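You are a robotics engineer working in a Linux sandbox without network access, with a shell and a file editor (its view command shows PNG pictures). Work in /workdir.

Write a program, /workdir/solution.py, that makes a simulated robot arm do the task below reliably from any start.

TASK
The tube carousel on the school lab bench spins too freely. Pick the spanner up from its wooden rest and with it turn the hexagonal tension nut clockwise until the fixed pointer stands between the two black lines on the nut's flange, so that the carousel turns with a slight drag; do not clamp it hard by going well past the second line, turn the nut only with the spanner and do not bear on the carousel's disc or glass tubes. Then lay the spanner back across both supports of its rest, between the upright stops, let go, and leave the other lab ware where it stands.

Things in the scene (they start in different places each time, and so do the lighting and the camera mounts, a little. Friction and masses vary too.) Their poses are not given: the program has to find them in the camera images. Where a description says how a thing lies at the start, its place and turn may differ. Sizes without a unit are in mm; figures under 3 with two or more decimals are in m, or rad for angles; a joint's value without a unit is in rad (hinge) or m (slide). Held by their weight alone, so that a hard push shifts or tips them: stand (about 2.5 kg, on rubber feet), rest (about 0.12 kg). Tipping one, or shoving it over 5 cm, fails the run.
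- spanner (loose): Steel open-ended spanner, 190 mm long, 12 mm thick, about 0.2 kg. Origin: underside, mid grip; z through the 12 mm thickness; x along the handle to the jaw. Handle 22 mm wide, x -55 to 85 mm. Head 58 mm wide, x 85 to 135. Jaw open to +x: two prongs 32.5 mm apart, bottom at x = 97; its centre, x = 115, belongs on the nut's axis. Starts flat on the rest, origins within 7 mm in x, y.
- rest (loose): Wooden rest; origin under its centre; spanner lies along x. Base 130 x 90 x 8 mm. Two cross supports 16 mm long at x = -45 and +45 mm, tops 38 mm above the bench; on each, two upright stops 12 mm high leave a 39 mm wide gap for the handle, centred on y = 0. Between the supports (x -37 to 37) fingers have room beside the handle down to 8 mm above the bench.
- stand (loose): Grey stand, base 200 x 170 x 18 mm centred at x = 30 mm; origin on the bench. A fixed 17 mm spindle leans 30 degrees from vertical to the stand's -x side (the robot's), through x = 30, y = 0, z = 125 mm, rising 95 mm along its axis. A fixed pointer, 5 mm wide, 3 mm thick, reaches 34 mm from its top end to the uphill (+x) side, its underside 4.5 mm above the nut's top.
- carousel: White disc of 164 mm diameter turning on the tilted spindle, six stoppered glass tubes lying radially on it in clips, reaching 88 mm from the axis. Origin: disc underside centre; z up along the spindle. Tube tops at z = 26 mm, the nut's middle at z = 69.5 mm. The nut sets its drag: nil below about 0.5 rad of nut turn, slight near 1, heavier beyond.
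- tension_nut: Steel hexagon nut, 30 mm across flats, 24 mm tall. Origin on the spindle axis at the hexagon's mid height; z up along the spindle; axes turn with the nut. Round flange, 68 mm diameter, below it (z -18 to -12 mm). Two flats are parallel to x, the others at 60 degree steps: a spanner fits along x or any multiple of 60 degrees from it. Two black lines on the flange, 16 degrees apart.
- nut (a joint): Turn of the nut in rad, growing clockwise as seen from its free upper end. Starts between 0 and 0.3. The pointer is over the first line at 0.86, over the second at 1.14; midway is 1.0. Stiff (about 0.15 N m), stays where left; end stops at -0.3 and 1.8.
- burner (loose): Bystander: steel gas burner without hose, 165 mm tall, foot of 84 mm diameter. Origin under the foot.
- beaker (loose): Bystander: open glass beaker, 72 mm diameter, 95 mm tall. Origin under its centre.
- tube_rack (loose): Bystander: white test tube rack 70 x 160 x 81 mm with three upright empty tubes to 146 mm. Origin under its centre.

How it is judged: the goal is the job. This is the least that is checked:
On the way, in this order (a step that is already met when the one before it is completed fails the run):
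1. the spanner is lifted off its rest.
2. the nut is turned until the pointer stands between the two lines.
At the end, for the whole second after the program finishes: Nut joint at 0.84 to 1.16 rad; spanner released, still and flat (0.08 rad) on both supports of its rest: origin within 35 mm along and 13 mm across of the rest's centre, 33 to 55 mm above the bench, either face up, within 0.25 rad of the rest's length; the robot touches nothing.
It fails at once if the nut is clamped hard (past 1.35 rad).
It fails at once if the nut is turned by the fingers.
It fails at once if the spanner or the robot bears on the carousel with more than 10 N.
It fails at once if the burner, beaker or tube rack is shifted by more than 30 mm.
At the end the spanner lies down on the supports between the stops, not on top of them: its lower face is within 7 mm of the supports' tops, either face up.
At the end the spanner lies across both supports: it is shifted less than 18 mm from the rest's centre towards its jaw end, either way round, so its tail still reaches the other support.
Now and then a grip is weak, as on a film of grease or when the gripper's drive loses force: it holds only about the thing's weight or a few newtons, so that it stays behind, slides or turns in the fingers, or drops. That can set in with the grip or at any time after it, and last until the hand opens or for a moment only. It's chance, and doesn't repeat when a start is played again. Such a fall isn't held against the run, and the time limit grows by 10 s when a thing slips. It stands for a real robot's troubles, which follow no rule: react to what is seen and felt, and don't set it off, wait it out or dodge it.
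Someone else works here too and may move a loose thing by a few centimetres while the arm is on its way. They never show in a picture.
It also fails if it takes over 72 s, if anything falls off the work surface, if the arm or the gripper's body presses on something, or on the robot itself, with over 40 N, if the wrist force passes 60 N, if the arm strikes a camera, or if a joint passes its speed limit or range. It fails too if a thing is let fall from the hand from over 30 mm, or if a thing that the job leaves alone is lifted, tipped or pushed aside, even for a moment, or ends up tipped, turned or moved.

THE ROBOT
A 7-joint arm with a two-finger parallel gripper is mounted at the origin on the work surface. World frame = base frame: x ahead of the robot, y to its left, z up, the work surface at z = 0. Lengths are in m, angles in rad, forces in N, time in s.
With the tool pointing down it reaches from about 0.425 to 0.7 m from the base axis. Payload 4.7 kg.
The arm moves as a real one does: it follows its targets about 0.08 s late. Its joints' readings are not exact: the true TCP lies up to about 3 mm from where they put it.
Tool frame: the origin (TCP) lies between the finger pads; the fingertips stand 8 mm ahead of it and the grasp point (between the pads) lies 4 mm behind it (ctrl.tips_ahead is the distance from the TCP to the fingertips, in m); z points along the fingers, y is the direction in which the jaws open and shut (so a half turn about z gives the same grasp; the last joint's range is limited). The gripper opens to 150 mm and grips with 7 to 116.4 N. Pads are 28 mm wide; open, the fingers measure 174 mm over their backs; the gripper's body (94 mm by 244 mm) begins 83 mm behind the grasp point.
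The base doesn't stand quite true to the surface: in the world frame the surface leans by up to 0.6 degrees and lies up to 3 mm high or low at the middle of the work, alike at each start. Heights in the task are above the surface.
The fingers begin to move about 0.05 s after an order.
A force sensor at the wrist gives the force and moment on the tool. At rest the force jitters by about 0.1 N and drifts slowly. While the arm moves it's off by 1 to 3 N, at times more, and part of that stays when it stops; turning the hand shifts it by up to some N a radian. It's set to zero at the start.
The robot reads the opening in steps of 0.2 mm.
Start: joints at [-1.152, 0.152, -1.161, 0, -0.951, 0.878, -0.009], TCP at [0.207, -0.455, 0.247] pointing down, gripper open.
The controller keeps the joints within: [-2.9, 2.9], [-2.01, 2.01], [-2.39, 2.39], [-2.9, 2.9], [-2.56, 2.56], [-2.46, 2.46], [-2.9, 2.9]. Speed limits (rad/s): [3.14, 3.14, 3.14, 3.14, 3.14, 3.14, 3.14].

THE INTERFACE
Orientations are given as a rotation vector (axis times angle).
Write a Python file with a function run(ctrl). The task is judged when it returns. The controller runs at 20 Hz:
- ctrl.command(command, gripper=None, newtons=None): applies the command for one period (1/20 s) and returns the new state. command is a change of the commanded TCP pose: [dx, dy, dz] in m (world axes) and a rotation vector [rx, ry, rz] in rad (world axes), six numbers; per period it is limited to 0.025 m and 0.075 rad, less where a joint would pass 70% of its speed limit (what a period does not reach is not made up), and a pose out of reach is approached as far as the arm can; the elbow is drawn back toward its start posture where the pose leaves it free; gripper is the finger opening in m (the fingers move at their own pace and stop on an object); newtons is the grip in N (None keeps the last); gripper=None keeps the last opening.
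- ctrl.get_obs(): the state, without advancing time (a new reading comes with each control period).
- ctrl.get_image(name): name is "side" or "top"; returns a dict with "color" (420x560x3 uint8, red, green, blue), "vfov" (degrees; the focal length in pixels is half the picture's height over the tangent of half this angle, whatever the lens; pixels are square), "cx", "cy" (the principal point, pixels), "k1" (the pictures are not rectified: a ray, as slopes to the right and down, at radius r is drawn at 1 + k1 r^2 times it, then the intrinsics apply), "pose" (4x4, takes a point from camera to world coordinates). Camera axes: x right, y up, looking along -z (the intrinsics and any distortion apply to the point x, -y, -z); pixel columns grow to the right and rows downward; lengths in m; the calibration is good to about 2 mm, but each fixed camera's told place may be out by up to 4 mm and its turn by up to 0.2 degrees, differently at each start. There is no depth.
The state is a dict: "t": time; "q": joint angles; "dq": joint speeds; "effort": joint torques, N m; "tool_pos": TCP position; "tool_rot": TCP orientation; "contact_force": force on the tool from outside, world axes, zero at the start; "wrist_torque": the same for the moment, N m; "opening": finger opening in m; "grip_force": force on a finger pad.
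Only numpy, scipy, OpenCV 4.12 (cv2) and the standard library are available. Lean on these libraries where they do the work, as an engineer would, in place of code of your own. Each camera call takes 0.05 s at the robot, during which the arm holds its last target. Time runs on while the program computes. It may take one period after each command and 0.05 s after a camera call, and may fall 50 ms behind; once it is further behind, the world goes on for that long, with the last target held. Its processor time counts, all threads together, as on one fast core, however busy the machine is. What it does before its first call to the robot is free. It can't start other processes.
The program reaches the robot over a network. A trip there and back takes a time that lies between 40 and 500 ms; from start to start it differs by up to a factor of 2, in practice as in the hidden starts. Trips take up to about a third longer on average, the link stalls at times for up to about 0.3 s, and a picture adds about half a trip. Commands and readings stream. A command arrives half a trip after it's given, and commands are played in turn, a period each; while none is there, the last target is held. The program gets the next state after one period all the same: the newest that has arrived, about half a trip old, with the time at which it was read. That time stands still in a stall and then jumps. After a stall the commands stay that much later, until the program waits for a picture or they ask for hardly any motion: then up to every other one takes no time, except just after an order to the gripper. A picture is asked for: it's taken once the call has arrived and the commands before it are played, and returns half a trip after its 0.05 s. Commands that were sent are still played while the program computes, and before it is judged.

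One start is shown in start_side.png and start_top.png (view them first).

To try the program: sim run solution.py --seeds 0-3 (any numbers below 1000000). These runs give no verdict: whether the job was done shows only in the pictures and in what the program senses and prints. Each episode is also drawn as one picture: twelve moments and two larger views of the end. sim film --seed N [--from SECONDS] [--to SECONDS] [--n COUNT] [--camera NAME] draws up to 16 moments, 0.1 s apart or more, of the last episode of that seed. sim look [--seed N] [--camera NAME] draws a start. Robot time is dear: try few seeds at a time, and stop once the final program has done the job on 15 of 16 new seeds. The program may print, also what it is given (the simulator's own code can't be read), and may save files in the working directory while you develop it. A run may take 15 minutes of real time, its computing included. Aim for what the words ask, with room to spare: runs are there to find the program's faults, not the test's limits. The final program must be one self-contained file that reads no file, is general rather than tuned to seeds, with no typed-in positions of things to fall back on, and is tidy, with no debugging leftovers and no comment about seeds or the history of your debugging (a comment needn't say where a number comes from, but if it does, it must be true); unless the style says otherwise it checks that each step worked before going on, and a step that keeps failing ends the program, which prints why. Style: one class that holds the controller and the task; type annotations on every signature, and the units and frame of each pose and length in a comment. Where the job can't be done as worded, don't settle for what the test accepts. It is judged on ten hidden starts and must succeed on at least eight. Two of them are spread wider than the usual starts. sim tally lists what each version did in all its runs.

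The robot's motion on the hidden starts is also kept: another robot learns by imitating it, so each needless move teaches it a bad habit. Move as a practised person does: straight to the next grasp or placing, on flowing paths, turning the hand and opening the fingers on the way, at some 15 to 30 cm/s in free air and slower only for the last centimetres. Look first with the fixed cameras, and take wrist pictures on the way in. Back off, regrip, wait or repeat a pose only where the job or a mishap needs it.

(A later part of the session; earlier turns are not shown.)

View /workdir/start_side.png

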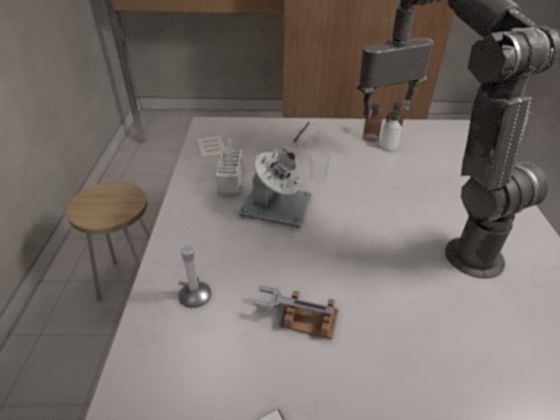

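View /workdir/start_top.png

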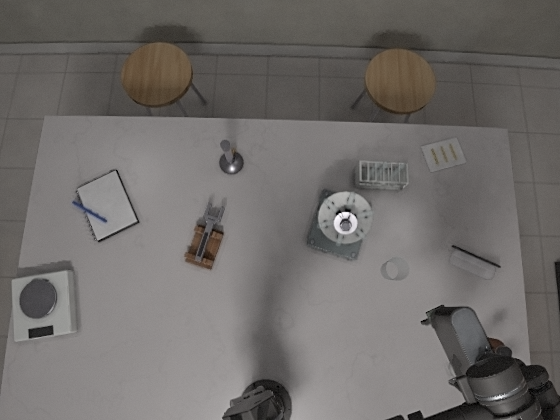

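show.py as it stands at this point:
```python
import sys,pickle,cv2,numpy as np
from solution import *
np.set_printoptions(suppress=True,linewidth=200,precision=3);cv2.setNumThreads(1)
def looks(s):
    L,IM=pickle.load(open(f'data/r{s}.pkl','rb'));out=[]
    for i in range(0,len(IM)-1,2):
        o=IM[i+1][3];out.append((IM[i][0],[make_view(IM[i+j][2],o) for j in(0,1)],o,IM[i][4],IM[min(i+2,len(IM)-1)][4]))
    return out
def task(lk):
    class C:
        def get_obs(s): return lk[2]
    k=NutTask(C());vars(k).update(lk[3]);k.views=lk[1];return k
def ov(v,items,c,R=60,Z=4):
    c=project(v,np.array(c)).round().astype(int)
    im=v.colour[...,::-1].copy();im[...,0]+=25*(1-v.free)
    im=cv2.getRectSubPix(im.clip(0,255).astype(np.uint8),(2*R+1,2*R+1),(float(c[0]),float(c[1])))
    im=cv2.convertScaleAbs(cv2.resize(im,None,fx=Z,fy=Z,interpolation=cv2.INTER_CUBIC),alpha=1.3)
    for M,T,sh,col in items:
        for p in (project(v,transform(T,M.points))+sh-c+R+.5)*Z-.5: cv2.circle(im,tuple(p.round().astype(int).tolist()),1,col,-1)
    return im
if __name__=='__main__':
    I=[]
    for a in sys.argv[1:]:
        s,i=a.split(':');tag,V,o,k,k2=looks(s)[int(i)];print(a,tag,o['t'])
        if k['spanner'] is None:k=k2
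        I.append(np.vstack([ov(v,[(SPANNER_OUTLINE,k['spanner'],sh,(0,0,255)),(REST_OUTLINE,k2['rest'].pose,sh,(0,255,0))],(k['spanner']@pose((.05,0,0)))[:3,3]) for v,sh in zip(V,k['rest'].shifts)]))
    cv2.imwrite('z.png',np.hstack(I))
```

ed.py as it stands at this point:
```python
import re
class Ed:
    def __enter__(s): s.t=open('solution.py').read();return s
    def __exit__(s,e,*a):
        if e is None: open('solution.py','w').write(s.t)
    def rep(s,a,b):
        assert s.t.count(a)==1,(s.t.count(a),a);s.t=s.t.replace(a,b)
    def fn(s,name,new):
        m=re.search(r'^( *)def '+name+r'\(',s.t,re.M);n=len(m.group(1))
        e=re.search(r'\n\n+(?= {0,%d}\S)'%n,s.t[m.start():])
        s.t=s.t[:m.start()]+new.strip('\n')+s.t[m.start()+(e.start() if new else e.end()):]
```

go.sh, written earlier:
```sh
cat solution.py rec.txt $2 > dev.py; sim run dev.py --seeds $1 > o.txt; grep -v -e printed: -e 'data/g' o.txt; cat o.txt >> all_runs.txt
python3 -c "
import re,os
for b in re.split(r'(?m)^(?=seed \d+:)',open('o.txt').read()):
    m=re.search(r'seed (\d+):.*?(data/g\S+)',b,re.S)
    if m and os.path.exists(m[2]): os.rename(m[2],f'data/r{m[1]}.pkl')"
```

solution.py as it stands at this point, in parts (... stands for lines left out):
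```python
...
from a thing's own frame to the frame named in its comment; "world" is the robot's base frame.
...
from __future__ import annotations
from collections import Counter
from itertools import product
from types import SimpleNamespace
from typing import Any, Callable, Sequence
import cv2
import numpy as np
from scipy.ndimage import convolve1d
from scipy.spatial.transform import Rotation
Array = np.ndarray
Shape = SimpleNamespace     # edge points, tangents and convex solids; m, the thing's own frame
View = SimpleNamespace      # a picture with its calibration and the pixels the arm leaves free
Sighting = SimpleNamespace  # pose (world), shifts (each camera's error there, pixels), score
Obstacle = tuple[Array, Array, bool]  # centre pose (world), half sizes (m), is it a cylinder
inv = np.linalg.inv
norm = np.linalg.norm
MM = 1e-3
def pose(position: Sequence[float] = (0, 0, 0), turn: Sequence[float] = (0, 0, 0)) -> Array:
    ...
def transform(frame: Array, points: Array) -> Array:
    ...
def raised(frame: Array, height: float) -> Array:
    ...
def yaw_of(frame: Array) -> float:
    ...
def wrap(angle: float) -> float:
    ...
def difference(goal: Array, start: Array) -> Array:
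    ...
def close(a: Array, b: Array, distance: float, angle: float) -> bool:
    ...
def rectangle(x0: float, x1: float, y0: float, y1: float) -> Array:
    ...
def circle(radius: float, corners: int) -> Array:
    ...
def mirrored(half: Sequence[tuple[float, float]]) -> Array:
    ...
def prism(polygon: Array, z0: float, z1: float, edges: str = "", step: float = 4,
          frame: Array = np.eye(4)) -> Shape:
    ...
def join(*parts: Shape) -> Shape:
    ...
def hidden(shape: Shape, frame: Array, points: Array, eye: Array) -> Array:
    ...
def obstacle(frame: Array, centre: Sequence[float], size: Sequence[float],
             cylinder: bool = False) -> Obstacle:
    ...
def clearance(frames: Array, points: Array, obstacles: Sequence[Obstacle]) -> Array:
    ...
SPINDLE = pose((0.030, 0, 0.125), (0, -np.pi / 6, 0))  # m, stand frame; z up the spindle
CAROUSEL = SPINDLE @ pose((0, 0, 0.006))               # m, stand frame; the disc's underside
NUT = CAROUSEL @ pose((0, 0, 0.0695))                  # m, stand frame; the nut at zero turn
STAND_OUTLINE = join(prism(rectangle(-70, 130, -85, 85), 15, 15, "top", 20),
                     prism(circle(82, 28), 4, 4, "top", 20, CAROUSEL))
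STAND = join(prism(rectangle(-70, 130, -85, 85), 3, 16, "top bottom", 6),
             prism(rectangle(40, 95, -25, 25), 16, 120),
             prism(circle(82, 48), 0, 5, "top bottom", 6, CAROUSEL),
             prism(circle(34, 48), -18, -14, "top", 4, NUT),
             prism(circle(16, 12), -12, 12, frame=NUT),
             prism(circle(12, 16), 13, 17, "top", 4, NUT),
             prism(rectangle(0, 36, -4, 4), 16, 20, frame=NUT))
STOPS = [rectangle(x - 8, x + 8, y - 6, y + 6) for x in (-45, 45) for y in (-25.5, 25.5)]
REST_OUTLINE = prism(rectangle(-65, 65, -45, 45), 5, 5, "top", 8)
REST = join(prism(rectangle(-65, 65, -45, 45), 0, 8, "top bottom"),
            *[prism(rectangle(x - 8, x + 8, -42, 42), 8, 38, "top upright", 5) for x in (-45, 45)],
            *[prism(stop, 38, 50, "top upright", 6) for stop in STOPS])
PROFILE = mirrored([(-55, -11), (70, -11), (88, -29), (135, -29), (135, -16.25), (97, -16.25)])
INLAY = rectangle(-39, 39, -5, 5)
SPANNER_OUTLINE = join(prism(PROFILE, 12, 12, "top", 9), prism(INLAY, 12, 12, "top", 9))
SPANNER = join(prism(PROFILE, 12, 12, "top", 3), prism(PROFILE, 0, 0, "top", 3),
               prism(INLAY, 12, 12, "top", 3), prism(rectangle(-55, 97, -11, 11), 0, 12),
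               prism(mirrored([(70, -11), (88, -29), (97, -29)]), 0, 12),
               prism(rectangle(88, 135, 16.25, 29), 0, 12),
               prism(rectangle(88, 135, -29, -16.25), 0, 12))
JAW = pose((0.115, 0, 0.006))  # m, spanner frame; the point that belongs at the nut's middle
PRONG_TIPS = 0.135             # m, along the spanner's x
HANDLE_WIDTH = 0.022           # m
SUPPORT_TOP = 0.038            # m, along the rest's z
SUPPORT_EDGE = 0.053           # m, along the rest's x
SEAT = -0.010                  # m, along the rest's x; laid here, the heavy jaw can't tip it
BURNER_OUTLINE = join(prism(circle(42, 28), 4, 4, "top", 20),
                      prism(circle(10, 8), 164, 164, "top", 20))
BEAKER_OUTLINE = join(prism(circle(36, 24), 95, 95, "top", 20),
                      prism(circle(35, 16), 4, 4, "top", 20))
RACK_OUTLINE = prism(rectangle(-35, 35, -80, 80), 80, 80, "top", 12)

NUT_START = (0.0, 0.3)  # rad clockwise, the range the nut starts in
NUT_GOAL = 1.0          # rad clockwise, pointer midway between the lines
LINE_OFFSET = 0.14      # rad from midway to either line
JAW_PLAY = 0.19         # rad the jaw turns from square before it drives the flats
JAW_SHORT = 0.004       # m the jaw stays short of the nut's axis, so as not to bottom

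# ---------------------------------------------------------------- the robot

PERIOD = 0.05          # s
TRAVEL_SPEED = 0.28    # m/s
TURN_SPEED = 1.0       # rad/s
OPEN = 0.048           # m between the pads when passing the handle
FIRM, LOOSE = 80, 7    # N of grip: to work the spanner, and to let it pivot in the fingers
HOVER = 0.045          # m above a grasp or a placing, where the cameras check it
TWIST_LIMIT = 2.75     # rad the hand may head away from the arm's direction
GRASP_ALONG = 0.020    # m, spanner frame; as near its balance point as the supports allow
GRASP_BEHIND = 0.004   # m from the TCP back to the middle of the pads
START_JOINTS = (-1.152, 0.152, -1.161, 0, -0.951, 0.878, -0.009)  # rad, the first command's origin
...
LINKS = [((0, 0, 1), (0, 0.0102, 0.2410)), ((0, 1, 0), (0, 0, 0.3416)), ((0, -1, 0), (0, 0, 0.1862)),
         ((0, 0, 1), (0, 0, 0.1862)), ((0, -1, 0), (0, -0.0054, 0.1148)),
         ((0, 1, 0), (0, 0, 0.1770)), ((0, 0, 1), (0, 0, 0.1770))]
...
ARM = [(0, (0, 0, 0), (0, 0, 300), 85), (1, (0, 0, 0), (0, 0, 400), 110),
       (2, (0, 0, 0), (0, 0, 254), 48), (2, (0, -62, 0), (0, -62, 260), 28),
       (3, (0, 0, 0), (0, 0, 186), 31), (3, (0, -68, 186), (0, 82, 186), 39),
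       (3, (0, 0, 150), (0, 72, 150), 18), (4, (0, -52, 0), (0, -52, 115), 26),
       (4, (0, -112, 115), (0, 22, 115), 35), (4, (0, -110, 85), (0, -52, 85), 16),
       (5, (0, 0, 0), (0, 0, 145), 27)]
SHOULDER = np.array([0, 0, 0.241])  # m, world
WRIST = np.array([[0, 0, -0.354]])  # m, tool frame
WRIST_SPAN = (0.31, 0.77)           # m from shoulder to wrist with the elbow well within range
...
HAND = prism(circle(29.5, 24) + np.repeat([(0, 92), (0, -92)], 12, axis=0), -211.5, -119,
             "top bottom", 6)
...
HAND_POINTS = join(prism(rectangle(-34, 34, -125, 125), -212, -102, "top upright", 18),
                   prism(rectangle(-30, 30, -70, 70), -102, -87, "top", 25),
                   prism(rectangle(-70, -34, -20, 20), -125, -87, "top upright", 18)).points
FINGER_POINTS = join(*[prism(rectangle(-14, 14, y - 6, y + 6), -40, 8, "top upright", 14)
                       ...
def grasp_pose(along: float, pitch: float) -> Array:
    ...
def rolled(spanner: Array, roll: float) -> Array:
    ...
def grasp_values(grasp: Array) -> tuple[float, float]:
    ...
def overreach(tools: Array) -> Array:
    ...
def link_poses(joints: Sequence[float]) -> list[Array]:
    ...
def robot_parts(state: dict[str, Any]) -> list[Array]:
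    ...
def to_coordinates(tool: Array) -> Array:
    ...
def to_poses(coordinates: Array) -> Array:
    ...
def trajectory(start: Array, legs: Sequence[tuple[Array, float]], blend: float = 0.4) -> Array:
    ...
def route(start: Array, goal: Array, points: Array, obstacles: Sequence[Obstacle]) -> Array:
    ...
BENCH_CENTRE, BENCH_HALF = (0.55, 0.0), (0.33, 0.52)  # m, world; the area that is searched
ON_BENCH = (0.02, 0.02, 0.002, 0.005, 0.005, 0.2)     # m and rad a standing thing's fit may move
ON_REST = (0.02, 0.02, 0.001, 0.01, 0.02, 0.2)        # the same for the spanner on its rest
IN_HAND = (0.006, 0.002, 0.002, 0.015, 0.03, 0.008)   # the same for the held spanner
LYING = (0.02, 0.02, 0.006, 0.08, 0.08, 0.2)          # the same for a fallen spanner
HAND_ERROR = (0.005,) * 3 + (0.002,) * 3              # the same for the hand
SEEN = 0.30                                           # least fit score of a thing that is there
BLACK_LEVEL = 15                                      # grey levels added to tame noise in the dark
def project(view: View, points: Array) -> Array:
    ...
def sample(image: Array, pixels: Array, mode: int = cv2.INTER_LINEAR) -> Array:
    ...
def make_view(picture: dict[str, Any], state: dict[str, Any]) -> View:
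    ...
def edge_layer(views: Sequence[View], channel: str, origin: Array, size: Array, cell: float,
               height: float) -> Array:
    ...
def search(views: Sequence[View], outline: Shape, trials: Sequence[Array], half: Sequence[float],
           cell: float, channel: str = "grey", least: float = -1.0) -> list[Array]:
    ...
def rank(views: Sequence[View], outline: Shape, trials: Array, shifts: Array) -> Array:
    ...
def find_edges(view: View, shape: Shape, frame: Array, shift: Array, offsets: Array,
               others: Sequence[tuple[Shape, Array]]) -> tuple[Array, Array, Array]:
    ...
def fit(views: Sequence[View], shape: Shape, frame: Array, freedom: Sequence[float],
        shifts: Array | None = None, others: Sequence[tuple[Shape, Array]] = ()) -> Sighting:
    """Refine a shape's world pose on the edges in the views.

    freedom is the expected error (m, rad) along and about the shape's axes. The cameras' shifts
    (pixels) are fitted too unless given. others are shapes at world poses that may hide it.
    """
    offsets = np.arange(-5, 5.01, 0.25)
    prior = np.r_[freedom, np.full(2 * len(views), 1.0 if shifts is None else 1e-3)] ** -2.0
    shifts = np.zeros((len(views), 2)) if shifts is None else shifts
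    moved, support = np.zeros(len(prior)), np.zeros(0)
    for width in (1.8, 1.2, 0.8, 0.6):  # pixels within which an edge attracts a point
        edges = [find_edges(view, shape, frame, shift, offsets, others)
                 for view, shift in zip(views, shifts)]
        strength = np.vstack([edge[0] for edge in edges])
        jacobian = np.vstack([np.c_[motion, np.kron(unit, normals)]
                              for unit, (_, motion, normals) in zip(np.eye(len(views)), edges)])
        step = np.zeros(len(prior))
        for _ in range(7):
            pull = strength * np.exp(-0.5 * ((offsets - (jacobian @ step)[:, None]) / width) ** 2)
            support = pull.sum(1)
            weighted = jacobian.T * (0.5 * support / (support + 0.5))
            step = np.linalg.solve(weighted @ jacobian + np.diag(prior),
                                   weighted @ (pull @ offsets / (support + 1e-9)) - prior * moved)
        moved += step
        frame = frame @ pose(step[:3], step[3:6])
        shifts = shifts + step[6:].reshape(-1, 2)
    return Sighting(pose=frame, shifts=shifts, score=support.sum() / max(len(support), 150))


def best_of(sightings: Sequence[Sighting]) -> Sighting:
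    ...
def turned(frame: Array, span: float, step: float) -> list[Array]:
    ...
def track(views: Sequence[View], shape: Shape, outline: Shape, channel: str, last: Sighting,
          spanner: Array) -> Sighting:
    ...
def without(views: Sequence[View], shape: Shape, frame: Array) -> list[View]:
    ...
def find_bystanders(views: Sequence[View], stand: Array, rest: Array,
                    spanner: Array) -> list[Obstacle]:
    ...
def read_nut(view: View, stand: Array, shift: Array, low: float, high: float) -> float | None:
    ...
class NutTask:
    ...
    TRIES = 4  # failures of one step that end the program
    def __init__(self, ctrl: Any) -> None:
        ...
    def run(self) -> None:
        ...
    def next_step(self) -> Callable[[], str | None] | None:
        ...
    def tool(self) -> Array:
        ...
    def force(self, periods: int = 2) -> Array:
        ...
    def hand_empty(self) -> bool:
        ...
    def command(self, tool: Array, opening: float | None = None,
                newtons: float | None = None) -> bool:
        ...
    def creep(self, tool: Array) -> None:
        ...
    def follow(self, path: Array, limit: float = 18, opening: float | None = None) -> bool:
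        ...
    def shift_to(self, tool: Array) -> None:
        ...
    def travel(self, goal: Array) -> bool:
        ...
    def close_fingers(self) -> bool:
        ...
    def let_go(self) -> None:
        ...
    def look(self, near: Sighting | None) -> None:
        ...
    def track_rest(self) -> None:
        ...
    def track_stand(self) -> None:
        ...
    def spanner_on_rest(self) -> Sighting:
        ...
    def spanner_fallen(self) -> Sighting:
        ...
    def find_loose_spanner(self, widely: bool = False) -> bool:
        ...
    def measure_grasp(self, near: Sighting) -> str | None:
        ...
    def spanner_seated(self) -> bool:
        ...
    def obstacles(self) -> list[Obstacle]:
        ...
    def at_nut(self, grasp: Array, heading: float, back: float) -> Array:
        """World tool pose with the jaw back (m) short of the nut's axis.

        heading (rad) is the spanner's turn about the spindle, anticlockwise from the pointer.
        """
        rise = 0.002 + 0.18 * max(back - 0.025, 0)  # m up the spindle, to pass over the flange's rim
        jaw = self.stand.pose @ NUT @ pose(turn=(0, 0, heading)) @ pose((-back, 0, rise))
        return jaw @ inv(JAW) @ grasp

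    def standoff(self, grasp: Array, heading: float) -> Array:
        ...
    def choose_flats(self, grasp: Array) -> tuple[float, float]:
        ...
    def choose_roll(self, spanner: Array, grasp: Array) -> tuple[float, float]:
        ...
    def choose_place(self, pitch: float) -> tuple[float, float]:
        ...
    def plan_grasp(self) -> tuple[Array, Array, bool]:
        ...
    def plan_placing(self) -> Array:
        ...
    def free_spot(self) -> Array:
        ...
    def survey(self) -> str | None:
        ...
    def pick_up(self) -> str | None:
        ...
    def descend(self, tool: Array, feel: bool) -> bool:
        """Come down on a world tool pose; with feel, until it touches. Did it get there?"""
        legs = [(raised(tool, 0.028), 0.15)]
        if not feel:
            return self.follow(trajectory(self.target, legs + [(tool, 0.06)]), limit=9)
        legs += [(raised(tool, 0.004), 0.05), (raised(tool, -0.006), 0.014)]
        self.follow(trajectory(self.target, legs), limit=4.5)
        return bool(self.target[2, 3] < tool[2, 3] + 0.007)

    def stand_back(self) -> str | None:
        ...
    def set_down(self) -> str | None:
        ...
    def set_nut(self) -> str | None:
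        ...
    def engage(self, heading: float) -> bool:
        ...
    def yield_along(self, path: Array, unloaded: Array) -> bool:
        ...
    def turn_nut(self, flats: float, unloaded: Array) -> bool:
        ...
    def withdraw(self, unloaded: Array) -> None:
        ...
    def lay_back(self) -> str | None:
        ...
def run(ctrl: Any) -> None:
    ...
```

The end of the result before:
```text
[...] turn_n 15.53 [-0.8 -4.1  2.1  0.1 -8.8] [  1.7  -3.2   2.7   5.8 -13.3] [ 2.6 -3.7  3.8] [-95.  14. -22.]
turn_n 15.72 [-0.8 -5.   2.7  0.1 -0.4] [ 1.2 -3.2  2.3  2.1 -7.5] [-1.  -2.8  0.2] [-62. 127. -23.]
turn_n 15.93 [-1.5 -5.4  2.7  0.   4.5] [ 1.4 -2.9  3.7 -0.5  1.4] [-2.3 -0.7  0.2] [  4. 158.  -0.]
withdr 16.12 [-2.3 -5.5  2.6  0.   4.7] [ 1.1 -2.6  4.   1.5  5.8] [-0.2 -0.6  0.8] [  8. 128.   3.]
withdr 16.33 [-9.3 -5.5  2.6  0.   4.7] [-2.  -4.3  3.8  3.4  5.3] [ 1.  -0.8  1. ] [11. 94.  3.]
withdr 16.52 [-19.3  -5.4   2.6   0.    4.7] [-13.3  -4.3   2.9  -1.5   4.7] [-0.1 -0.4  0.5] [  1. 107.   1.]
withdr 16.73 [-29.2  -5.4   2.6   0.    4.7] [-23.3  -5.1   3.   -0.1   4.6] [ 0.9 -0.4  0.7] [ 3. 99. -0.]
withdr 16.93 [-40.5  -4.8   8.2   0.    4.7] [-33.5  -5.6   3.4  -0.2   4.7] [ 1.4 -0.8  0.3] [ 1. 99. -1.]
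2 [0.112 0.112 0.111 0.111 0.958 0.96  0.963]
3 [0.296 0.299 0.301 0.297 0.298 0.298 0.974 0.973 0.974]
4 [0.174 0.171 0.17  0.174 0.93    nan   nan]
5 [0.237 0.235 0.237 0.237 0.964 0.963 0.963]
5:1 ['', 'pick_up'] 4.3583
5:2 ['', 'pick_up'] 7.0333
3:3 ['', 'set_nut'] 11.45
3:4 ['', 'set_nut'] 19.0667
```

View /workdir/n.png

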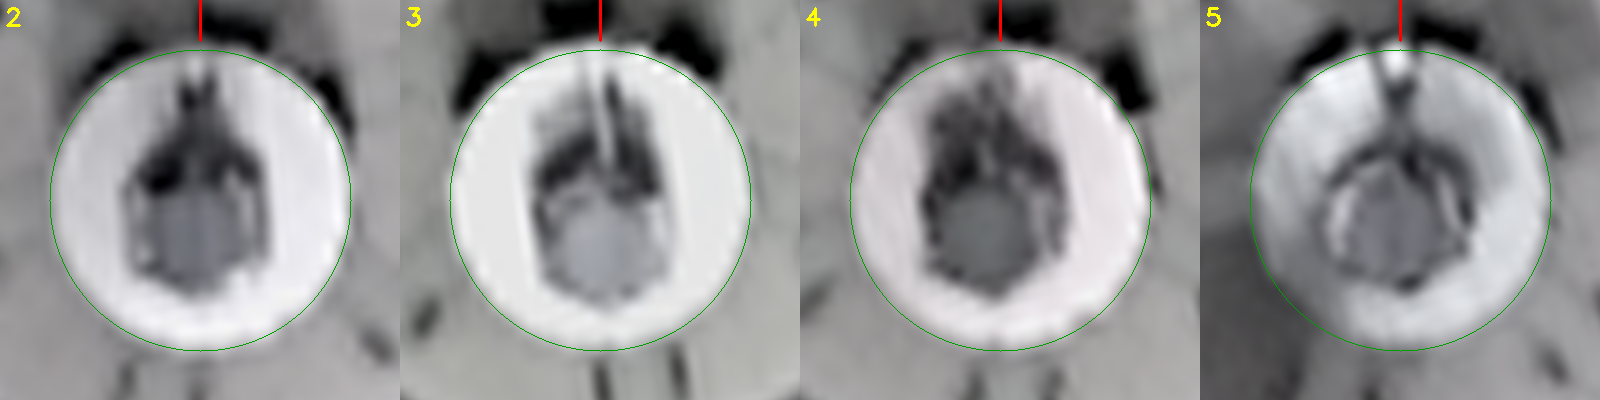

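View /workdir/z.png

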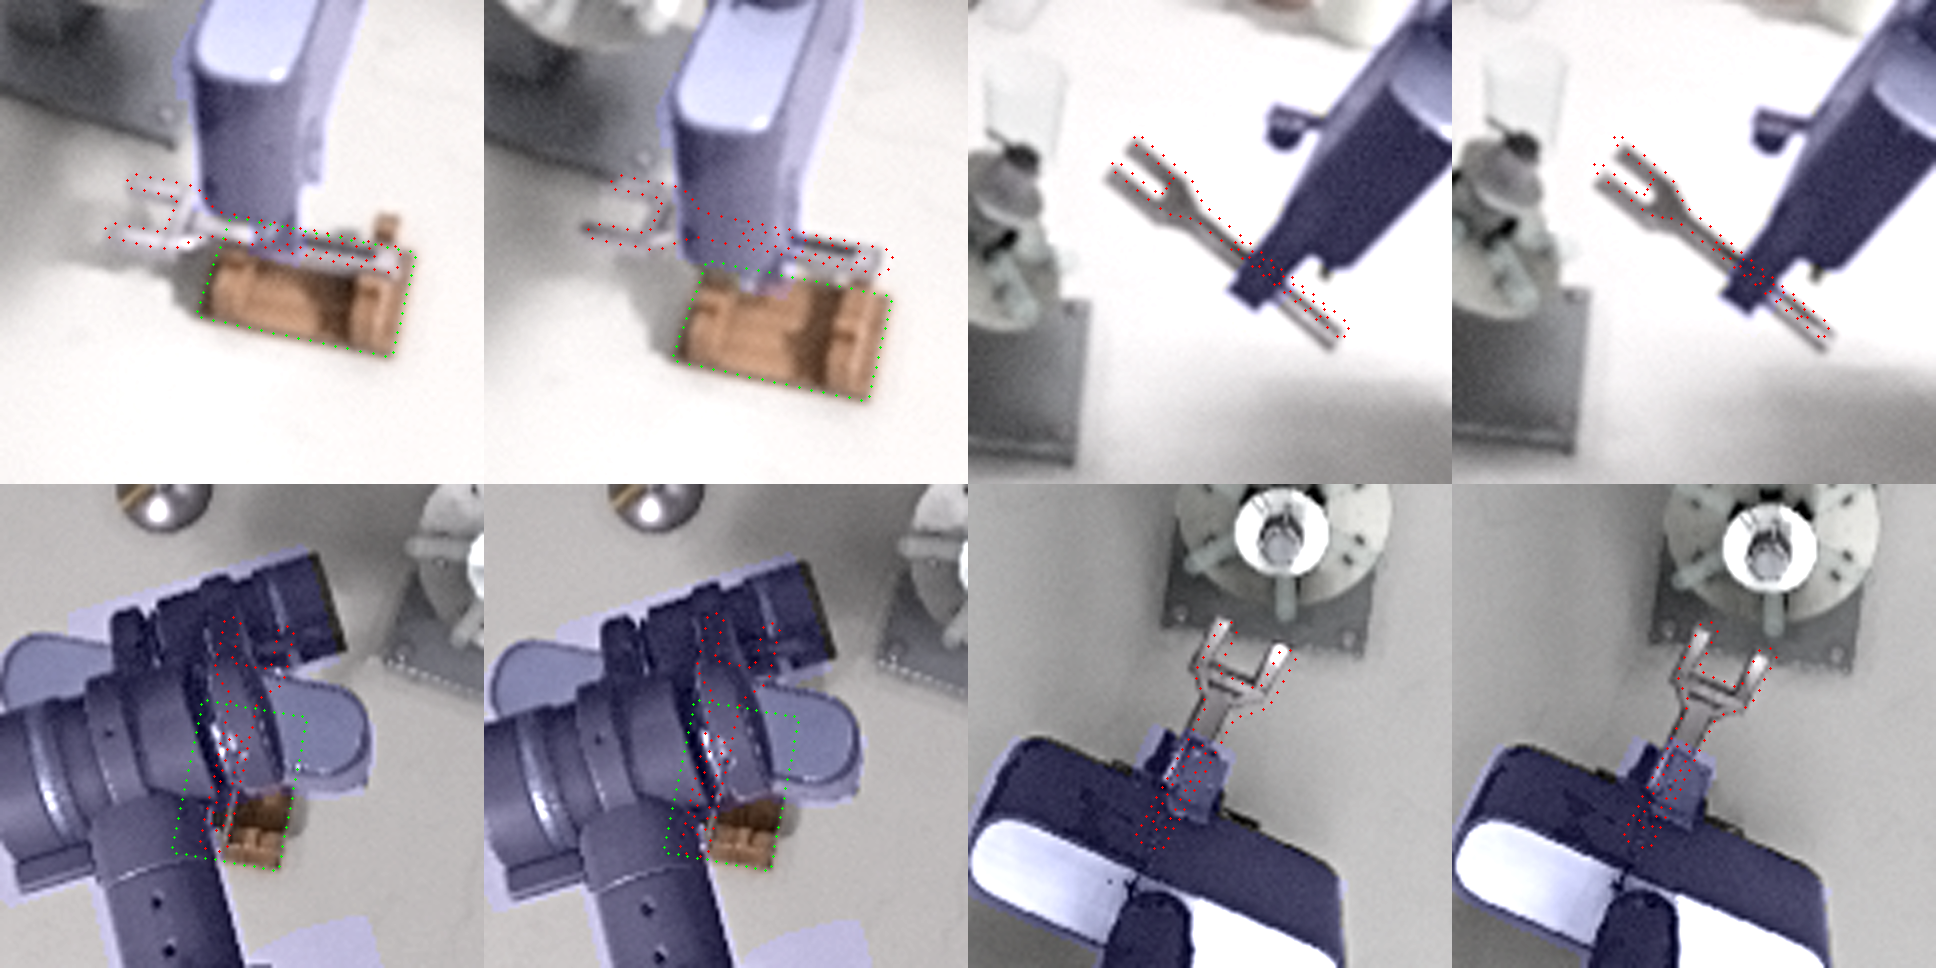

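```bash
cd /workdir; cat > t10.py <<'E'
from show import *
I=[]
def visb(M,T,v):
    W=transform(T,M.points);return Shape(points=M.points[~hidden(M,T,W,v.eye)])
for s,i in((3,3),(5,3),(2,3)):
    tag,V,o,a,b=looks(s)[i];T=pose(o['tool_pos']+b['bias'],o['tool_rot']);S=T@inv(b['grasp']);print(s,a['bias']*1e3,b['bias']*1e3,a['stand'].shifts.ravel(),a['rest'].shifts.ravel(),a['stand'].pose[2],a['rest'].pose[2])
    for v in V: v.colour/=1.2
    I.append(np.vstack([ov(v,[(visb(SPANNER,S,v),S,sh,(0,0,255)),(visb(HAND,T,v),T,sh,(0,255,0)),(visb(STAND,a['stand'].pose,v),a['stand'].pose,sh,(255,0,0))],(S@pose((.09,0,0)))[:3,3],R=50,Z=7) for v,sh in zip(V,a['stand'].shifts)]))
cv2.imwrite('z.png',np.hstack(I))
E
python3 t10.py
```

View /workdir/z.png

```text
3 [ 2.116 -2.007  1.595] [-1.314 -4.291  2.502] [ 0.088 -0.099 -0.226 -0.104] [ 0.045  0.297  0.312 -0.043] [ 0. -0.  1. -0.] [ 0.001 -0.     1.    -0.   ]
5 [ 0.357 -0.777  1.847] [-1.655 -2.946  0.696] [-0.087  0.205  0.065  0.296] [-0.055  0.016 -0.035  0.027] [-0.002 -0.     1.    -0.   ] [ 0.001  0.     1.    -0.   ]
2 [ 5.286 -1.782 -0.308] [1.825 1.622 0.883] [-0.058  0.355  0.45  -0.264] [-0.025  0.173 -0.013 -0.047] [ 0.002  0.001  1.    -0.   ] [ 0.001  0.001  1.    -0.   ]
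```

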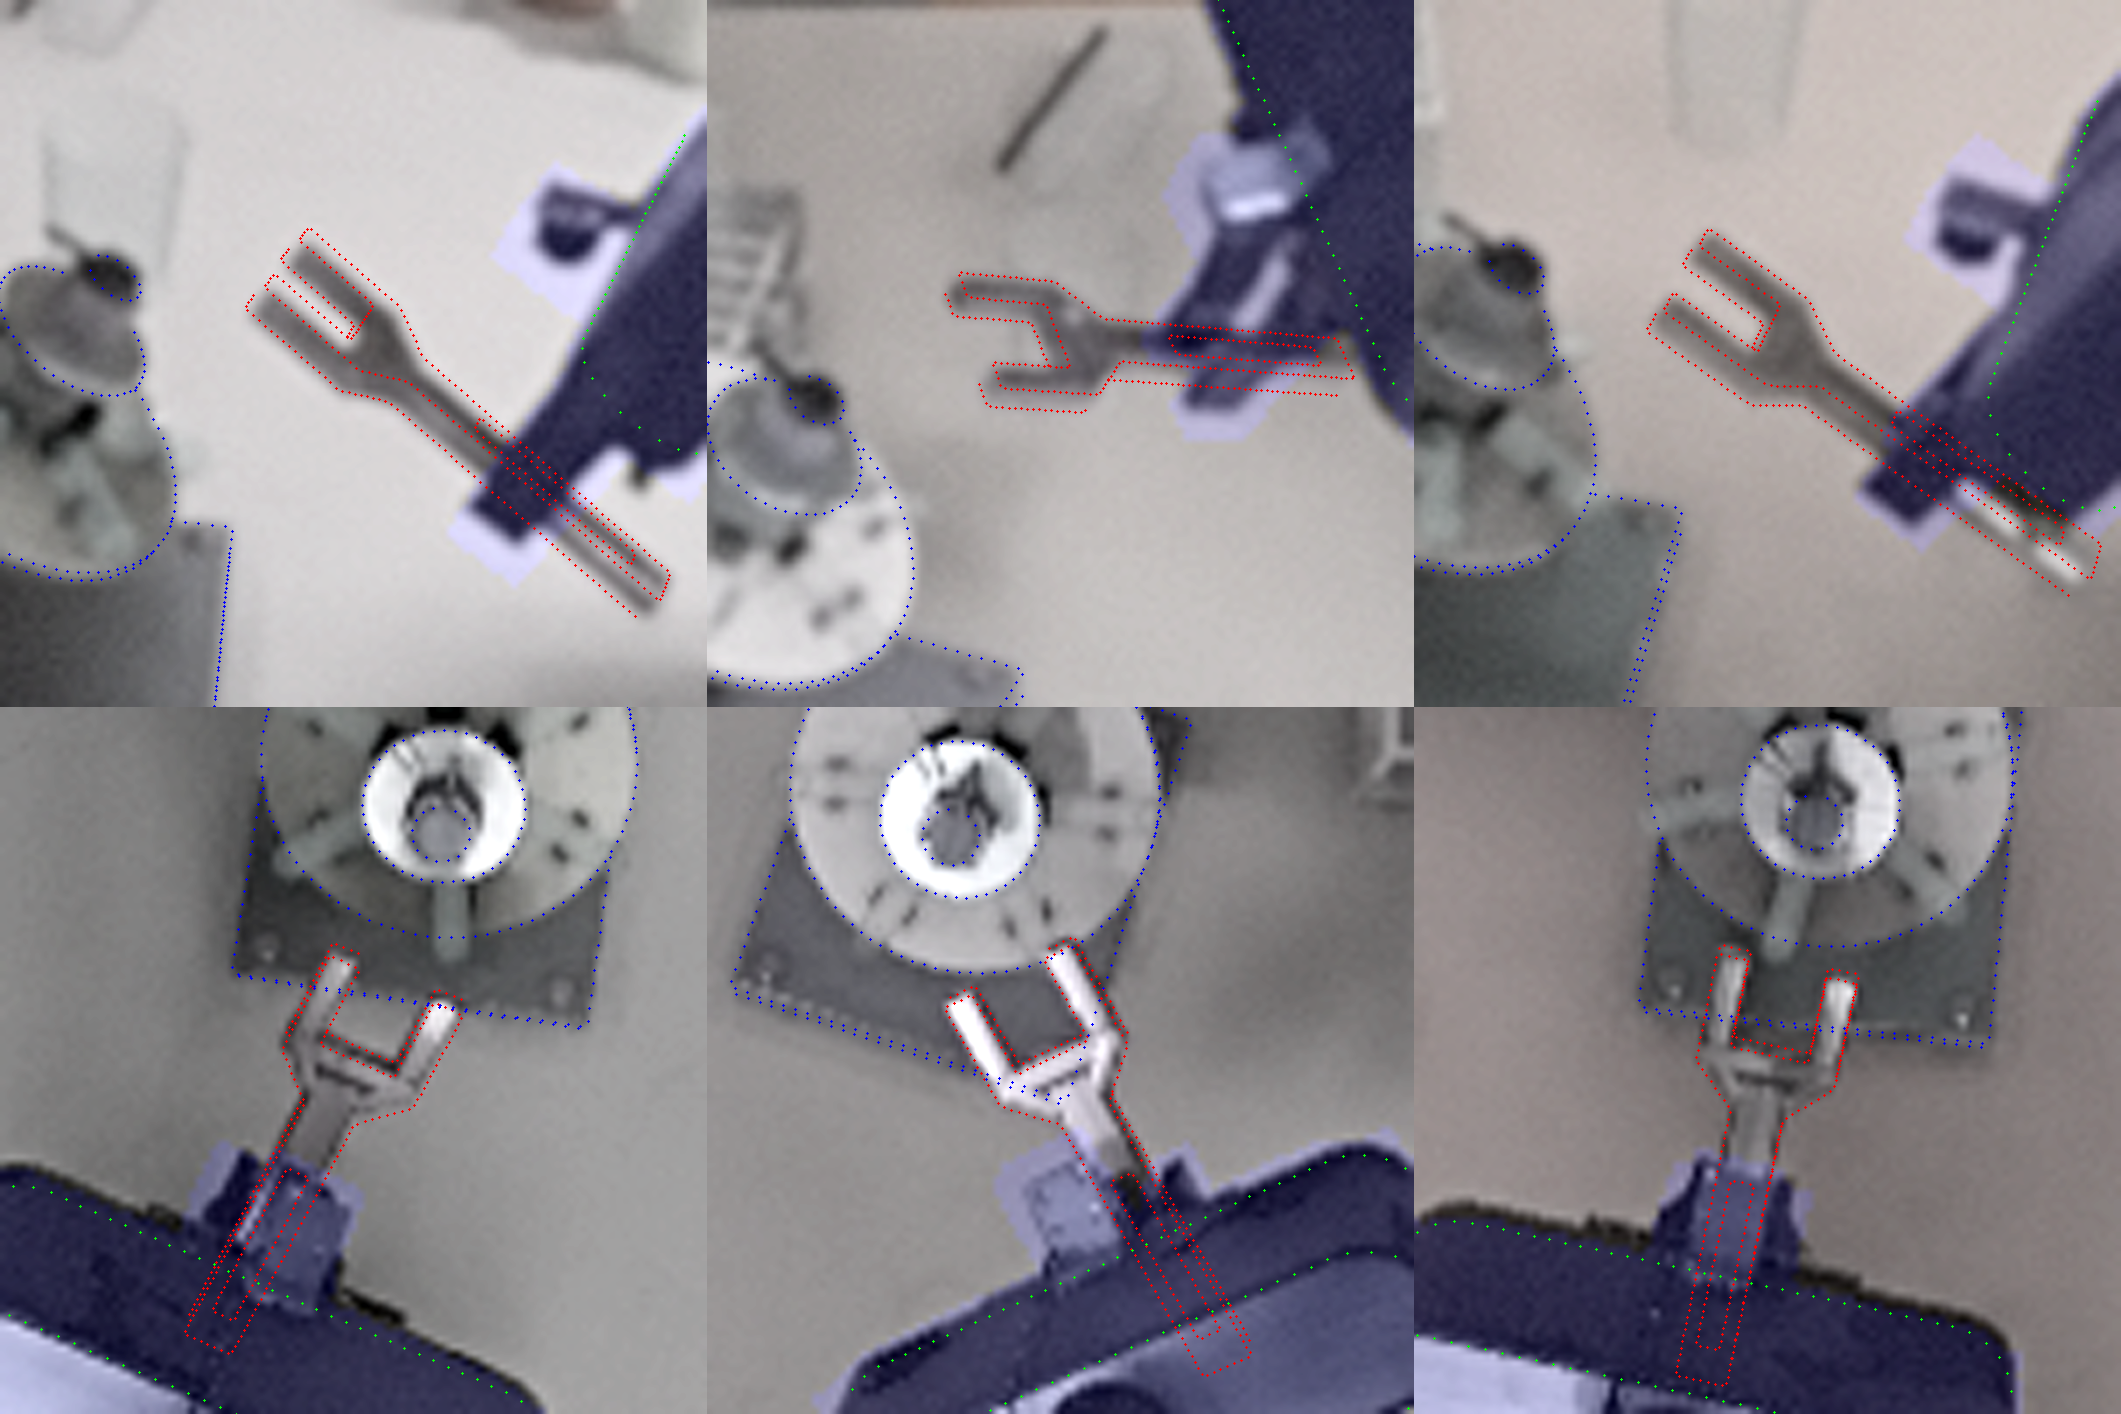

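```bash
cd /workdir; python3 - <<'E'
from ed import Ed
with Ed() as e:
    e.rep("legs += [(raised(tool, 0.004), 0.05), (raised(tool, -0.006), 0.014)]","legs += [(raised(tool, 0.007), 0.05), (raised(tool, -0.006), 0.013)]")
    e.rep("limit=4.5)\n        return bool(self.target[2, 3] < tool[2, 3] + 0.007)","limit=4)\n        return bool(self.target[2, 3] < tool[2, 3] + 0.008)")
    e.rep("JAW_PLAY = 0.19 ","JAW_PLAY = 0.21 ")
    e.rep("rise = 0.002 +","rise = 0.003 +")
    e.rep("for width in (1.8, 1.2, 0.8, 0.6):","for width in (1.8, 1.3, 1.0, 0.9):")
E
cat > probe.txt <<'E'
_tn=NutTask.turn_nut
def _probe(k,flats,unloaded):
    T0=k.target;ax=(T0@inv(k.grasp))[:3,:3];out=[]
    for d in((0,0,-1),(0,1,0),(0,-1,0),(1,0,0)):
        for _ in range(9): k.command(T0)
        f0=k.force(4);u=ax@d;H=[]
        for i in range(50):
            k.creep(pose(u*i*.0003)@T0);H.append((-(k.force(1)-f0)@u,pose(k.state['tool_pos'],k.state['tool_rot'])))
            if H[-1][0]>2.2: break
        T=H[-1][1];out.append(T);print('probe',d,round(H[-1][0],1),-(inv(pose(k.bias)@T@inv(k.grasp)@JAW)@k.stand.pose@NUT)[:3,3]*1e3)
        for t in trajectory(k.target,[(T0,.02)]):k.command(t)
    pickle.dump(out,open(f"data/p{k.views[1].eye[0]:.7f}.pkl",'wb'))
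    return _tn(k,flats,unloaded)
NutTask.turn_nut=_probe;QUIET=True
E
bash go.sh 3 probe.txt; bash go.sh 6-11 probe.txt
```

```text
seed 3: ran (37.57 s, 1.24 s of it while the program computed)
  peaks (forces smoothed over 0.04 s; joint_speed as a share of its limit): {'wrist_N': 15.73, 'joint_speed': 0.34}
      0.0-  0.4 survey None  nut 0.288 ()
      4.6-  4.6 find_loose_spanner True [ 2.753 -3.488 39.662] [ 0.004 -0.005  0.002] sc 0.58
      4.6-  5.8 descend True dF 2.7 q3 -1.58 op 48.1 gf 0
      5.8-  6.2 close_fingers True dF 0.6 q3 -1.59 op 21.5 gf 80
      7.5-  7.5 measure_grasp None [11.503  0.144  2.217] [-0.005  0.159  0.002] sc 0.55
      9.8-  9.8 measure_grasp None [ 8.78  -0.526 -1.032] [-0.02   0.172 -0.002] sc 0.61
      9.8- 13.2 engage True dF 2.8 q3 -2.16 op 21.7 gf 51 nut-in-jaw [ 4.886 -0.011 -3.398]
    probe (0, 0, -1) 1.4 [-4.048 -0.179 -9.565]
    probe (0, 1, 0) 2.3 [-3.423  1.725  3.92 ]
    probe (0, -1, 0) 3.1 [-4.558 -1.559  3.386]
    probe (1, 0, 0) 2.4 [ 5.536 -0.108  3.07 ]
     13.2- 28.5 turn_nut True dF 9.7 q3 -2.04 op 21.5 gf 80 nut 1.000 (0.0,) nut-in-jaw [ 6.415 -3.298 -6.78 ]
     28.5- 29.9 withdraw None dF 11.8 q3 -2.02 op 21.5 gf 80
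     30.4- 30.4 measure_grasp None [16.992 -1.991  0.861] [-0.021  0.155 -0.006] sc 0.54
      7.5- 30.4 set_nut None dF 10.4 q3 -2.16 op 21.5 gf 80 nut 0.981 () read 0.9810385026467184
     33.0- 33.0 measure_grasp None [16.375 -0.305  3.225] [-0.025  0.143 -0.002] sc 0.50
     33.0- 34.5 descend True dF 14.1 q3 -1.59 op 21.5 gf 80
     36.0- 36.0 find_loose_spanner True [-11.314  -0.695  39.138] [-0.001 -0.008  0.007] sc 0.51
    Done: the nut stands at 0.98 rad and the spanner is on its rest.
seed 3 drawn, picture: /workdir/pics/film_43_3.png
1 run
seed 6: ran (31.49 s, 1.03 s of it while the program computed)
  peaks (forces smoothed over 0.04 s; joint_speed as a share of its limit): {'wrist_N': 15.76, 'joint_speed': 0.51}
      0.0-  0.3 survey None  nut 0.267 ()
      4.5-  4.5 find_loose_spanner True [ 1.799 -3.75  41.121] [ 0.005 -0.02   0.027] sc 0.61
      4.5-  5.8 descend True dF 2.2 q3 -1.43 op 48.1 gf 0
      5.8-  6.1 close_fingers True dF 0.4 q3 -1.43 op 21.5 gf 80
      7.2-  7.2 measure_grasp None [11.859 -0.069  2.219] [-0.003 -0.009 -0.001] sc 0.53
      9.5-  9.5 measure_grasp None [14.677  2.661  1.302] [-0.004 -0.013  0.003] sc 0.59
      9.5- 13.1 engage True dF 1.8 q3 -2.10 op 21.5 gf 80 nut-in-jaw [ 4.419 -0.089 -3.452]
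    probe (0, 0, -1) 3.0 [-3.033 -0.539 -2.063]
    probe (0, 1, 0) 3.1 [-4.171  0.497  4.034]
    probe (0, -1, 0) 3.0 [-4.073  0.296  4.54 ]
    probe (1, 0, 0) 2.2 [-3.25   0.486  3.174]
     13.1- 23.2 turn_nut True dF 7.8 q3 -1.96 op 21.5 gf 80 nut 1.000 (0.0,) nut-in-jaw [ 2.608  1.285 -4.347]
     23.2- 24.7 withdraw None dF 5.9 q3 -2.00 op 21.5 gf 80
     25.1- 25.1 measure_grasp None [12.736  2.045  0.735] [-0.003 -0.022  0.003] sc 0.55
      7.2- 25.1 set_nut None dF 7.6 q3 -2.10 op 21.5 gf 80 nut 0.965 () read 0.965263363578477
     27.3- 27.3 measure_grasp None [12.852 -0.358  1.106] [-0.002 -0.025 -0.001] sc 0.57
     27.3- 28.7 descend True dF 14.7 q3 -1.47 op 21.5 gf 80
     30.0- 30.0 find_loose_spanner True [-10.406  -1.51   42.422] [ 0.001 -0.003 -0.003] sc 0.59
    Done: the nut stands at 0.97 rad and the spanner is on its rest.
seed 7: ran (36.06 s, 1.12 s of it while the program computed)
  peaks (forces smoothed over 0.04 s; joint_speed as a share of its limit): {'wrist_N': 20.05, 'joint_speed': 0.41}
      0.0-  0.4 survey None  nut 0.022 ()
      4.8-  4.8 find_loose_spanner True [ 3.696 -0.145 39.14 ] [ 0.001  0.005 -0.013] sc 0.57
      4.8-  6.0 descend True dF 1.8 q3 -1.47 op 48.1 gf 0
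      6.0-  6.3 close_fingers True dF 2.2 q3 -1.47 op 21.5 gf 81
      7.6-  7.6 measure_grasp None [11.599 -0.057  3.331] [-0.001 -0.012 -0.001] sc 0.56
     10.3- 10.3 measure_grasp None [11.729  0.101  2.886] [ 0.001 -0.001 -0.002] sc 0.56
     10.3- 14.0 engage True dF 2.9 q3 -2.13 op 21.5 gf 80 nut-in-jaw [ 6.505  0.547 -3.398]
    probe (0, 0, -1) 2.4 [-3.8   -0.618 -4.925]
    probe (0, 1, 0) 2.3 [-4.863  0.39   2.951]
    probe (0, -1, 0) 2.3 [-5.336 -0.167  2.181]
    probe (1, 0, 0) 2.5 [-3.133 -0.045  2.034]
     14.0- 27.0 turn_nut True dF 10.8 q3 -2.11 op 21.5 gf 80 nut 1.000 (1.0471975511965976,) nut-in-jaw [-2.039  2.508 -4.845]
     27.0- 28.5 withdraw None dF 4.8 q3 -2.16 op 21.5 gf 80
     29.0- 29.0 measure_grasp None [11.407  0.13   2.95 ] [-0.002 -0.022 -0.005] sc 0.60
      7.6- 29.0 set_nut None dF 13.5 q3 -2.16 op 21.5 gf 80 nut 0.949 () read 0.9489164848674781
     31.2- 31.2 measure_grasp None [11.227 -0.91   2.764] [-0.002 -0.006 -0.001] sc 0.60
     31.2- 33.0 descend True dF 18.1 q3 -1.53 op 21.5 gf 80
     34.5- 34.5 find_loose_spanner True [-10.024  -0.393  39.008] [-0.001  0.011  0.003] sc 0.58
    Done: the nut stands at 0.95 rad and the spanner is on its rest.
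seed 8: ran (34.59 s, 0.99 s of it while the program computed)
  peaks (forces smoothed over 0.04 s; joint_speed as a share of its limit): {'wrist_N': 15.82, 'joint_speed': 0.61}
      0.0-  0.4 survey None  nut 0.150 ()
      4.5-  4.5 find_loose_spanner True [-3.815 -0.118 39.611] [ 0.004 -0.003 -0.013] sc 0.58
      4.5-  5.8 descend True dF 2.0 q3 -1.38 op 48.1 gf 0
      5.8-  6.2 close_fingers True dF 3.9 q3 -1.38 op 21.9 gf 80
      7.4-  7.4 measure_grasp None [18.763 -1.149  1.83 ] [0.002 0.158 0.001] sc 0.57
     10.3- 10.3 measure_grasp None [22.487 -0.264  1.086] [-0.007  0.159 -0.001] sc 0.56
     10.3- 14.2 engage True dF 5.5 q3 -2.04 op 21.9 gf 80 nut-in-jaw [ 5.27   0.654 -4.616]
    probe (0, 0, -1) 3.4 [-8.899 -1.138  1.483]
    probe (0, 1, 0) 2.5 [-7.433  0.004  6.192]
    probe (0, -1, 0) 2.3 [-7.754 -0.423  4.274]
    probe (1, 0, 0) 2.3 [-6.6   -0.545  3.478]
     14.2- 25.2 turn_nut True dF 8.6 q3 -2.06 op 21.9 gf 80 nut 1.000 (1.0471975511965976,) nut-in-jaw [ 9.092 -1.554 -3.536]
     25.2- 26.7 withdraw None dF 7.0 q3 -2.14 op 21.9 gf 80
     27.3- 27.3 measure_grasp None [19.05   2.045  0.813] [-0.027  0.171  0.   ] sc 0.59
      7.4- 27.3 set_nut None dF 7.7 q3 -2.14 op 21.9 gf 80 nut 0.971 () read 0.9714615303558167
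     29.7- 29.7 measure_grasp None [18.643 -1.506  2.585] [-0.033  0.152 -0.001] sc 0.54
     29.7- 31.6 descend True dF 14.7 q3 -1.39 op 21.9 gf 80
     33.1- 33.1 find_loose_spanner True [-8.777 -2.254 38.611] [ 0.     0.004 -0.014] sc 0.61
    Done: the nut stands at 0.97 rad and the spanner is on its rest.
seed 9: ran (42.89 s, 1.24 s of it while the program computed)
  peaks (forces smoothed over 0.04 s; joint_speed as a share of its limit): {'wrist_N': 13.93, 'joint_speed': 0.47}
      0.0-  0.4 survey None  nut 0.292 ()
      4.8-  4.8 find_loose_spanner True [-6.674  0.03  37.82 ] [ 0.     0.001 -0.038] sc 0.50
      4.8-  6.0 descend True dF 3.2 q3 -1.21 op 48.1 gf 0
      6.0-  6.3 close_fingers True dF 1.1 q3 -1.21 op 21.5 gf 80
      7.5-  7.5 measure_grasp None [17.923 -0.813  2.924] [-0.009  0.07   0.   ] sc 0.55
     10.3- 10.3 measure_grasp None [18.305 -1.221  1.171] [-0.007  0.099  0.001] sc 0.57
     10.3- 13.8 engage True dF 1.8 q3 -2.07 op 21.5 gf 80 nut-in-jaw [ 4.366  0.024 -3.421]
    probe (0, 0, -1) 2.8 [-2.889 -1.553 -1.447]
    probe (0, 1, 0) 2.4 [-2.217  0.739  5.546]
    probe (0, -1, 0) 2.6 [-5.193  0.563  2.765]
    probe (1, 0, 0) 2.8 [-0.086  0.546  2.223]
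     13.8- 25.0 turn_nut True dF 8.2 q3 -2.03 op 21.5 gf 80 nut 1.000 (1.0471975511965976,) nut-in-jaw [ 0.925  1.227 -2.715]
     25.0- 26.6 withdraw None dF 6.7 q3 -2.14 op 21.5 gf 80
     27.1- 27.1 measure_grasp None [15.496 -0.25  -1.638] [-0.02   0.096 -0.003] sc 0.57
      7.5- 27.1 set_nut None dF 8.2 q3 -2.14 op 21.5 gf 80 nut 0.965 () read 0.9654234647671578
     29.6- 29.6 measure_grasp None [17.881 -1.663  1.203] [-0.026  0.063 -0.008] sc 0.48
     29.6- 31.2 descend True dF 11.9 q3 -1.25 op 21.5 gf 80
     32.6- 32.6 find_loose_spanner True [-13.225  -6.197  46.443] [-0.003  0.154 -0.026] sc 0.57
     27.1- 32.6 lay_back the spanner does not lie across both supports dF 12.1 q3 -2.14 op 48.1 gf 0
    lay_back: the spanner does not lie across both supports
     32.6- 32.6 find_loose_spanner True [-13.225  -6.197  46.443] [-0.003  0.154 -0.026] sc 0.57
     32.6- 34.0 descend True dF 3.6 q3 -1.15 op 48.1 gf 0
     34.0- 34.4 close_fingers True dF 3.1 q3 -1.12 op 21.5 gf 80
     35.5- 35.5 measure_grasp None [16.264 -0.386  2.314] [-0.004  0.03   0.003] sc 0.44
     36.7- 36.7 measure_grasp None [17.687  0.546  4.629] [-0.015  0.017 -0.001] sc 0.45
     36.7- 37.7 descend False dF 14.3 q3 -1.30 op 21.5 gf 80
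     35.5- 37.7 lay_back the spanner met something above the supports dF 14.6 q3 -1.30 op 21.5 gf 80
    lay_back: the spanner met something above the supports
     38.7- 38.7 measure_grasp None [14.483 -0.368  4.763] [-0.025  0.028  0.004] sc 0.51
     38.7- 39.9 descend True dF 13.0 q3 -1.29 op 21.5 gf 80
     41.4- 41.4 find_loose_spanner True [-14.245   3.473  38.525] [-0.002  0.01  -0.018] sc 0.55
    Done: the nut stands at 0.97 rad and the spanner is on its rest.
seed 10: ran (35.11 s, 0.99 s of it while the program computed)
  peaks (forces smoothed over 0.04 s; joint_speed as a share of its limit): {'wrist_N': 21.09, 'joint_speed': 0.28}
      0.0-  0.3 survey None  nut 0.194 ()
      4.7-  4.7 find_loose_spanner True [-1.679  3.532 38.83 ] [ 0.003  0.004 -0.008] sc 0.48
      4.7-  6.0 descend True dF 2.3 q3 -1.47 op 48.1 gf 0
      6.0-  6.4 close_fingers True dF 0.9 q3 -1.47 op 21.5 gf 80
      7.5-  7.5 measure_grasp None [13.385 -1.459  0.823] [-0.001  0.001  0.004] sc 0.51
     10.5- 10.5 measure_grasp None [16.397  0.936  0.732] [ 0.    -0.011  0.004] sc 0.54
     10.5- 14.0 engage True dF 1.9 q3 -2.03 op 21.5 gf 80 nut-in-jaw [ 5.567  0.086 -3.376]
    probe (0, 0, -1) 2.7 [-4.131 -0.134 -7.673]
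    probe (0, 1, 0) 2.8 [-3.489  0.341  3.999]
    probe (0, -1, 0) 2.4 [-3.049  0.184  4.562]
    probe (1, 0, 0) 2.4 [0.965 0.226 2.954]
     14.0- 25.7 turn_nut True dF 7.6 q3 -1.95 op 21.5 gf 80 nut 1.000 (1.0471975511965976,) nut-in-jaw [-0.905  0.821 -5.486]
     25.7- 27.3 withdraw None dF 4.4 q3 -2.04 op 21.5 gf 80
     27.8- 27.8 measure_grasp None [16.611 -0.772  1.874] [-0.001 -0.013  0.002] sc 0.59
      7.5- 27.8 set_nut None dF 7.3 q3 -2.04 op 21.5 gf 80 nut 0.954 () read 0.9541286046434156
     30.5- 30.5 measure_grasp None [16.016 -0.554  1.006] [-0.002 -0.005  0.004] sc 0.48
     30.5- 32.1 descend True dF 19.7 q3 -1.52 op 21.5 gf 80
     33.6- 33.6 find_loose_spanner True [-10.364   0.189  39.932] [ 0.001 -0.003  0.005] sc 0.52
    Done: the nut stands at 0.95 rad and the spanner is on its rest.
seed 11: ran (30.4 s, 2.48 s of it while the program computed)
  peaks (forces smoothed over 0.04 s; joint_speed as a share of its limit): {'wrist_N': 8.14, 'joint_speed': 0.22}
      0.0-  0.4 survey None  nut 0.118 ()
      4.7-  4.7 find_loose_spanner True [11.079  1.057 61.106] [-0.005  0.48  -0.026] sc 0.44
      4.7-  5.9 descend True dF 1.6 q3 -1.00 op 48.1 gf 0
      5.9-  6.2 close_fingers True dF 1.0 q3 -1.00 op 21.5 gf 80
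      7.5-  7.5 measure_grasp the spanner has slipped in the fingers [-27.843   0.116   1.358] [-0.    -0.982  0.   ] sc 0.41
     10.6- 10.6 find_loose_spanner True [11.131  1.039 61.034] [-0.012  0.478 -0.058] sc 0.43
      0.4- 10.6 pick_up the spanner has slipped in the fingers dF 15.6 q3 -1.47 op 48.1 gf 0
    pick_up: the spanner has slipped in the fingers
     10.6- 10.6 find_loose_spanner True [11.166  1.028 60.963] [-0.011  0.478 -0.059] sc 0.43
     10.6- 12.1 descend True dF 2.3 q3 -1.02 op 48.1 gf 0
     12.1- 12.4 close_fingers True dF 3.8 q3 -1.02 op 21.5 gf 81
     13.7- 13.7 measure_grasp the spanner has slipped in the fingers [-42.884   0.29   -0.534] [-0.003 -0.975  0.002] sc 0.35
     16.9- 16.9 find_loose_spanner True [10.753  2.212 61.185] [-0.013  0.471 -0.069] sc 0.39
     10.6- 16.9 pick_up the spanner has slipped in the fingers dF 4.3 q3 -1.02 op 48.1 gf 0
    pick_up: the spanner has slipped in the fingers
     16.9- 16.9 find_loose_spanner True [10.857  2.114 61.13 ] [-0.012  0.467 -0.07 ] sc 0.39
     16.9- 18.3 descend True dF 2.6 q3 -1.03 op 48.1 gf 0
     18.3- 18.7 close_fingers True dF 0.6 q3 -1.04 op 21.5 gf 80
     20.1- 20.1 measure_grasp the spanner has left the fingers [2. 0. 2.] [0. 0. 0.] sc 0.00
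     21.7- 21.7 find_loose_spanner True [12.026 -4.44  60.453] [-0.001  0.47  -0.031] sc 0.39
     16.9- 21.7 pick_up the spanner has left the fingers dF 4.3 q3 -1.04 op 48.1 gf 0
    pick_up: the spanner has left the fingers
     23.1- 23.1 find_loose_spanner True [12.121 -3.381 62.595] [-0.011  0.478 -0.054] sc 0.39
     23.1- 24.2 descend True dF 1.4 q3 -1.02 op 48.1 gf 0
     24.2- 24.6 close_fingers True dF 1.0 q3 -1.02 op 21.5 gf 80
     25.8- 25.8 measure_grasp the spanner has slipped in the fingers [-46.809   0.198   1.423] [-0.001 -0.99   0.001] sc 0.37
     28.9- 28.9 find_loose_spanner True [12.256 -2.296 62.498] [-0.017  0.472 -0.083] sc 0.37
     21.7- 28.9 pick_up the spanner has slipped in the fingers dF 6.1 q3 -1.02 op 48.1 gf 0
    pick_up: the spanner has slipped in the fingers
    Stopped: pick_up failed 4 times.
seed 6 drawn, picture: /workdir/pics/film_49_6.png
seed 7 drawn, picture: /workdir/pics/film_49_7.png
seed 8 drawn, picture: /workdir/pics/film_49_8.png
seed 9 drawn, picture: /workdir/pics/film_49_9.png
seed 10 drawn, picture: /workdir/pics/film_49_10.png
seed 11 drawn, picture: /workdir/pics/film_49_11.png
6 run
```

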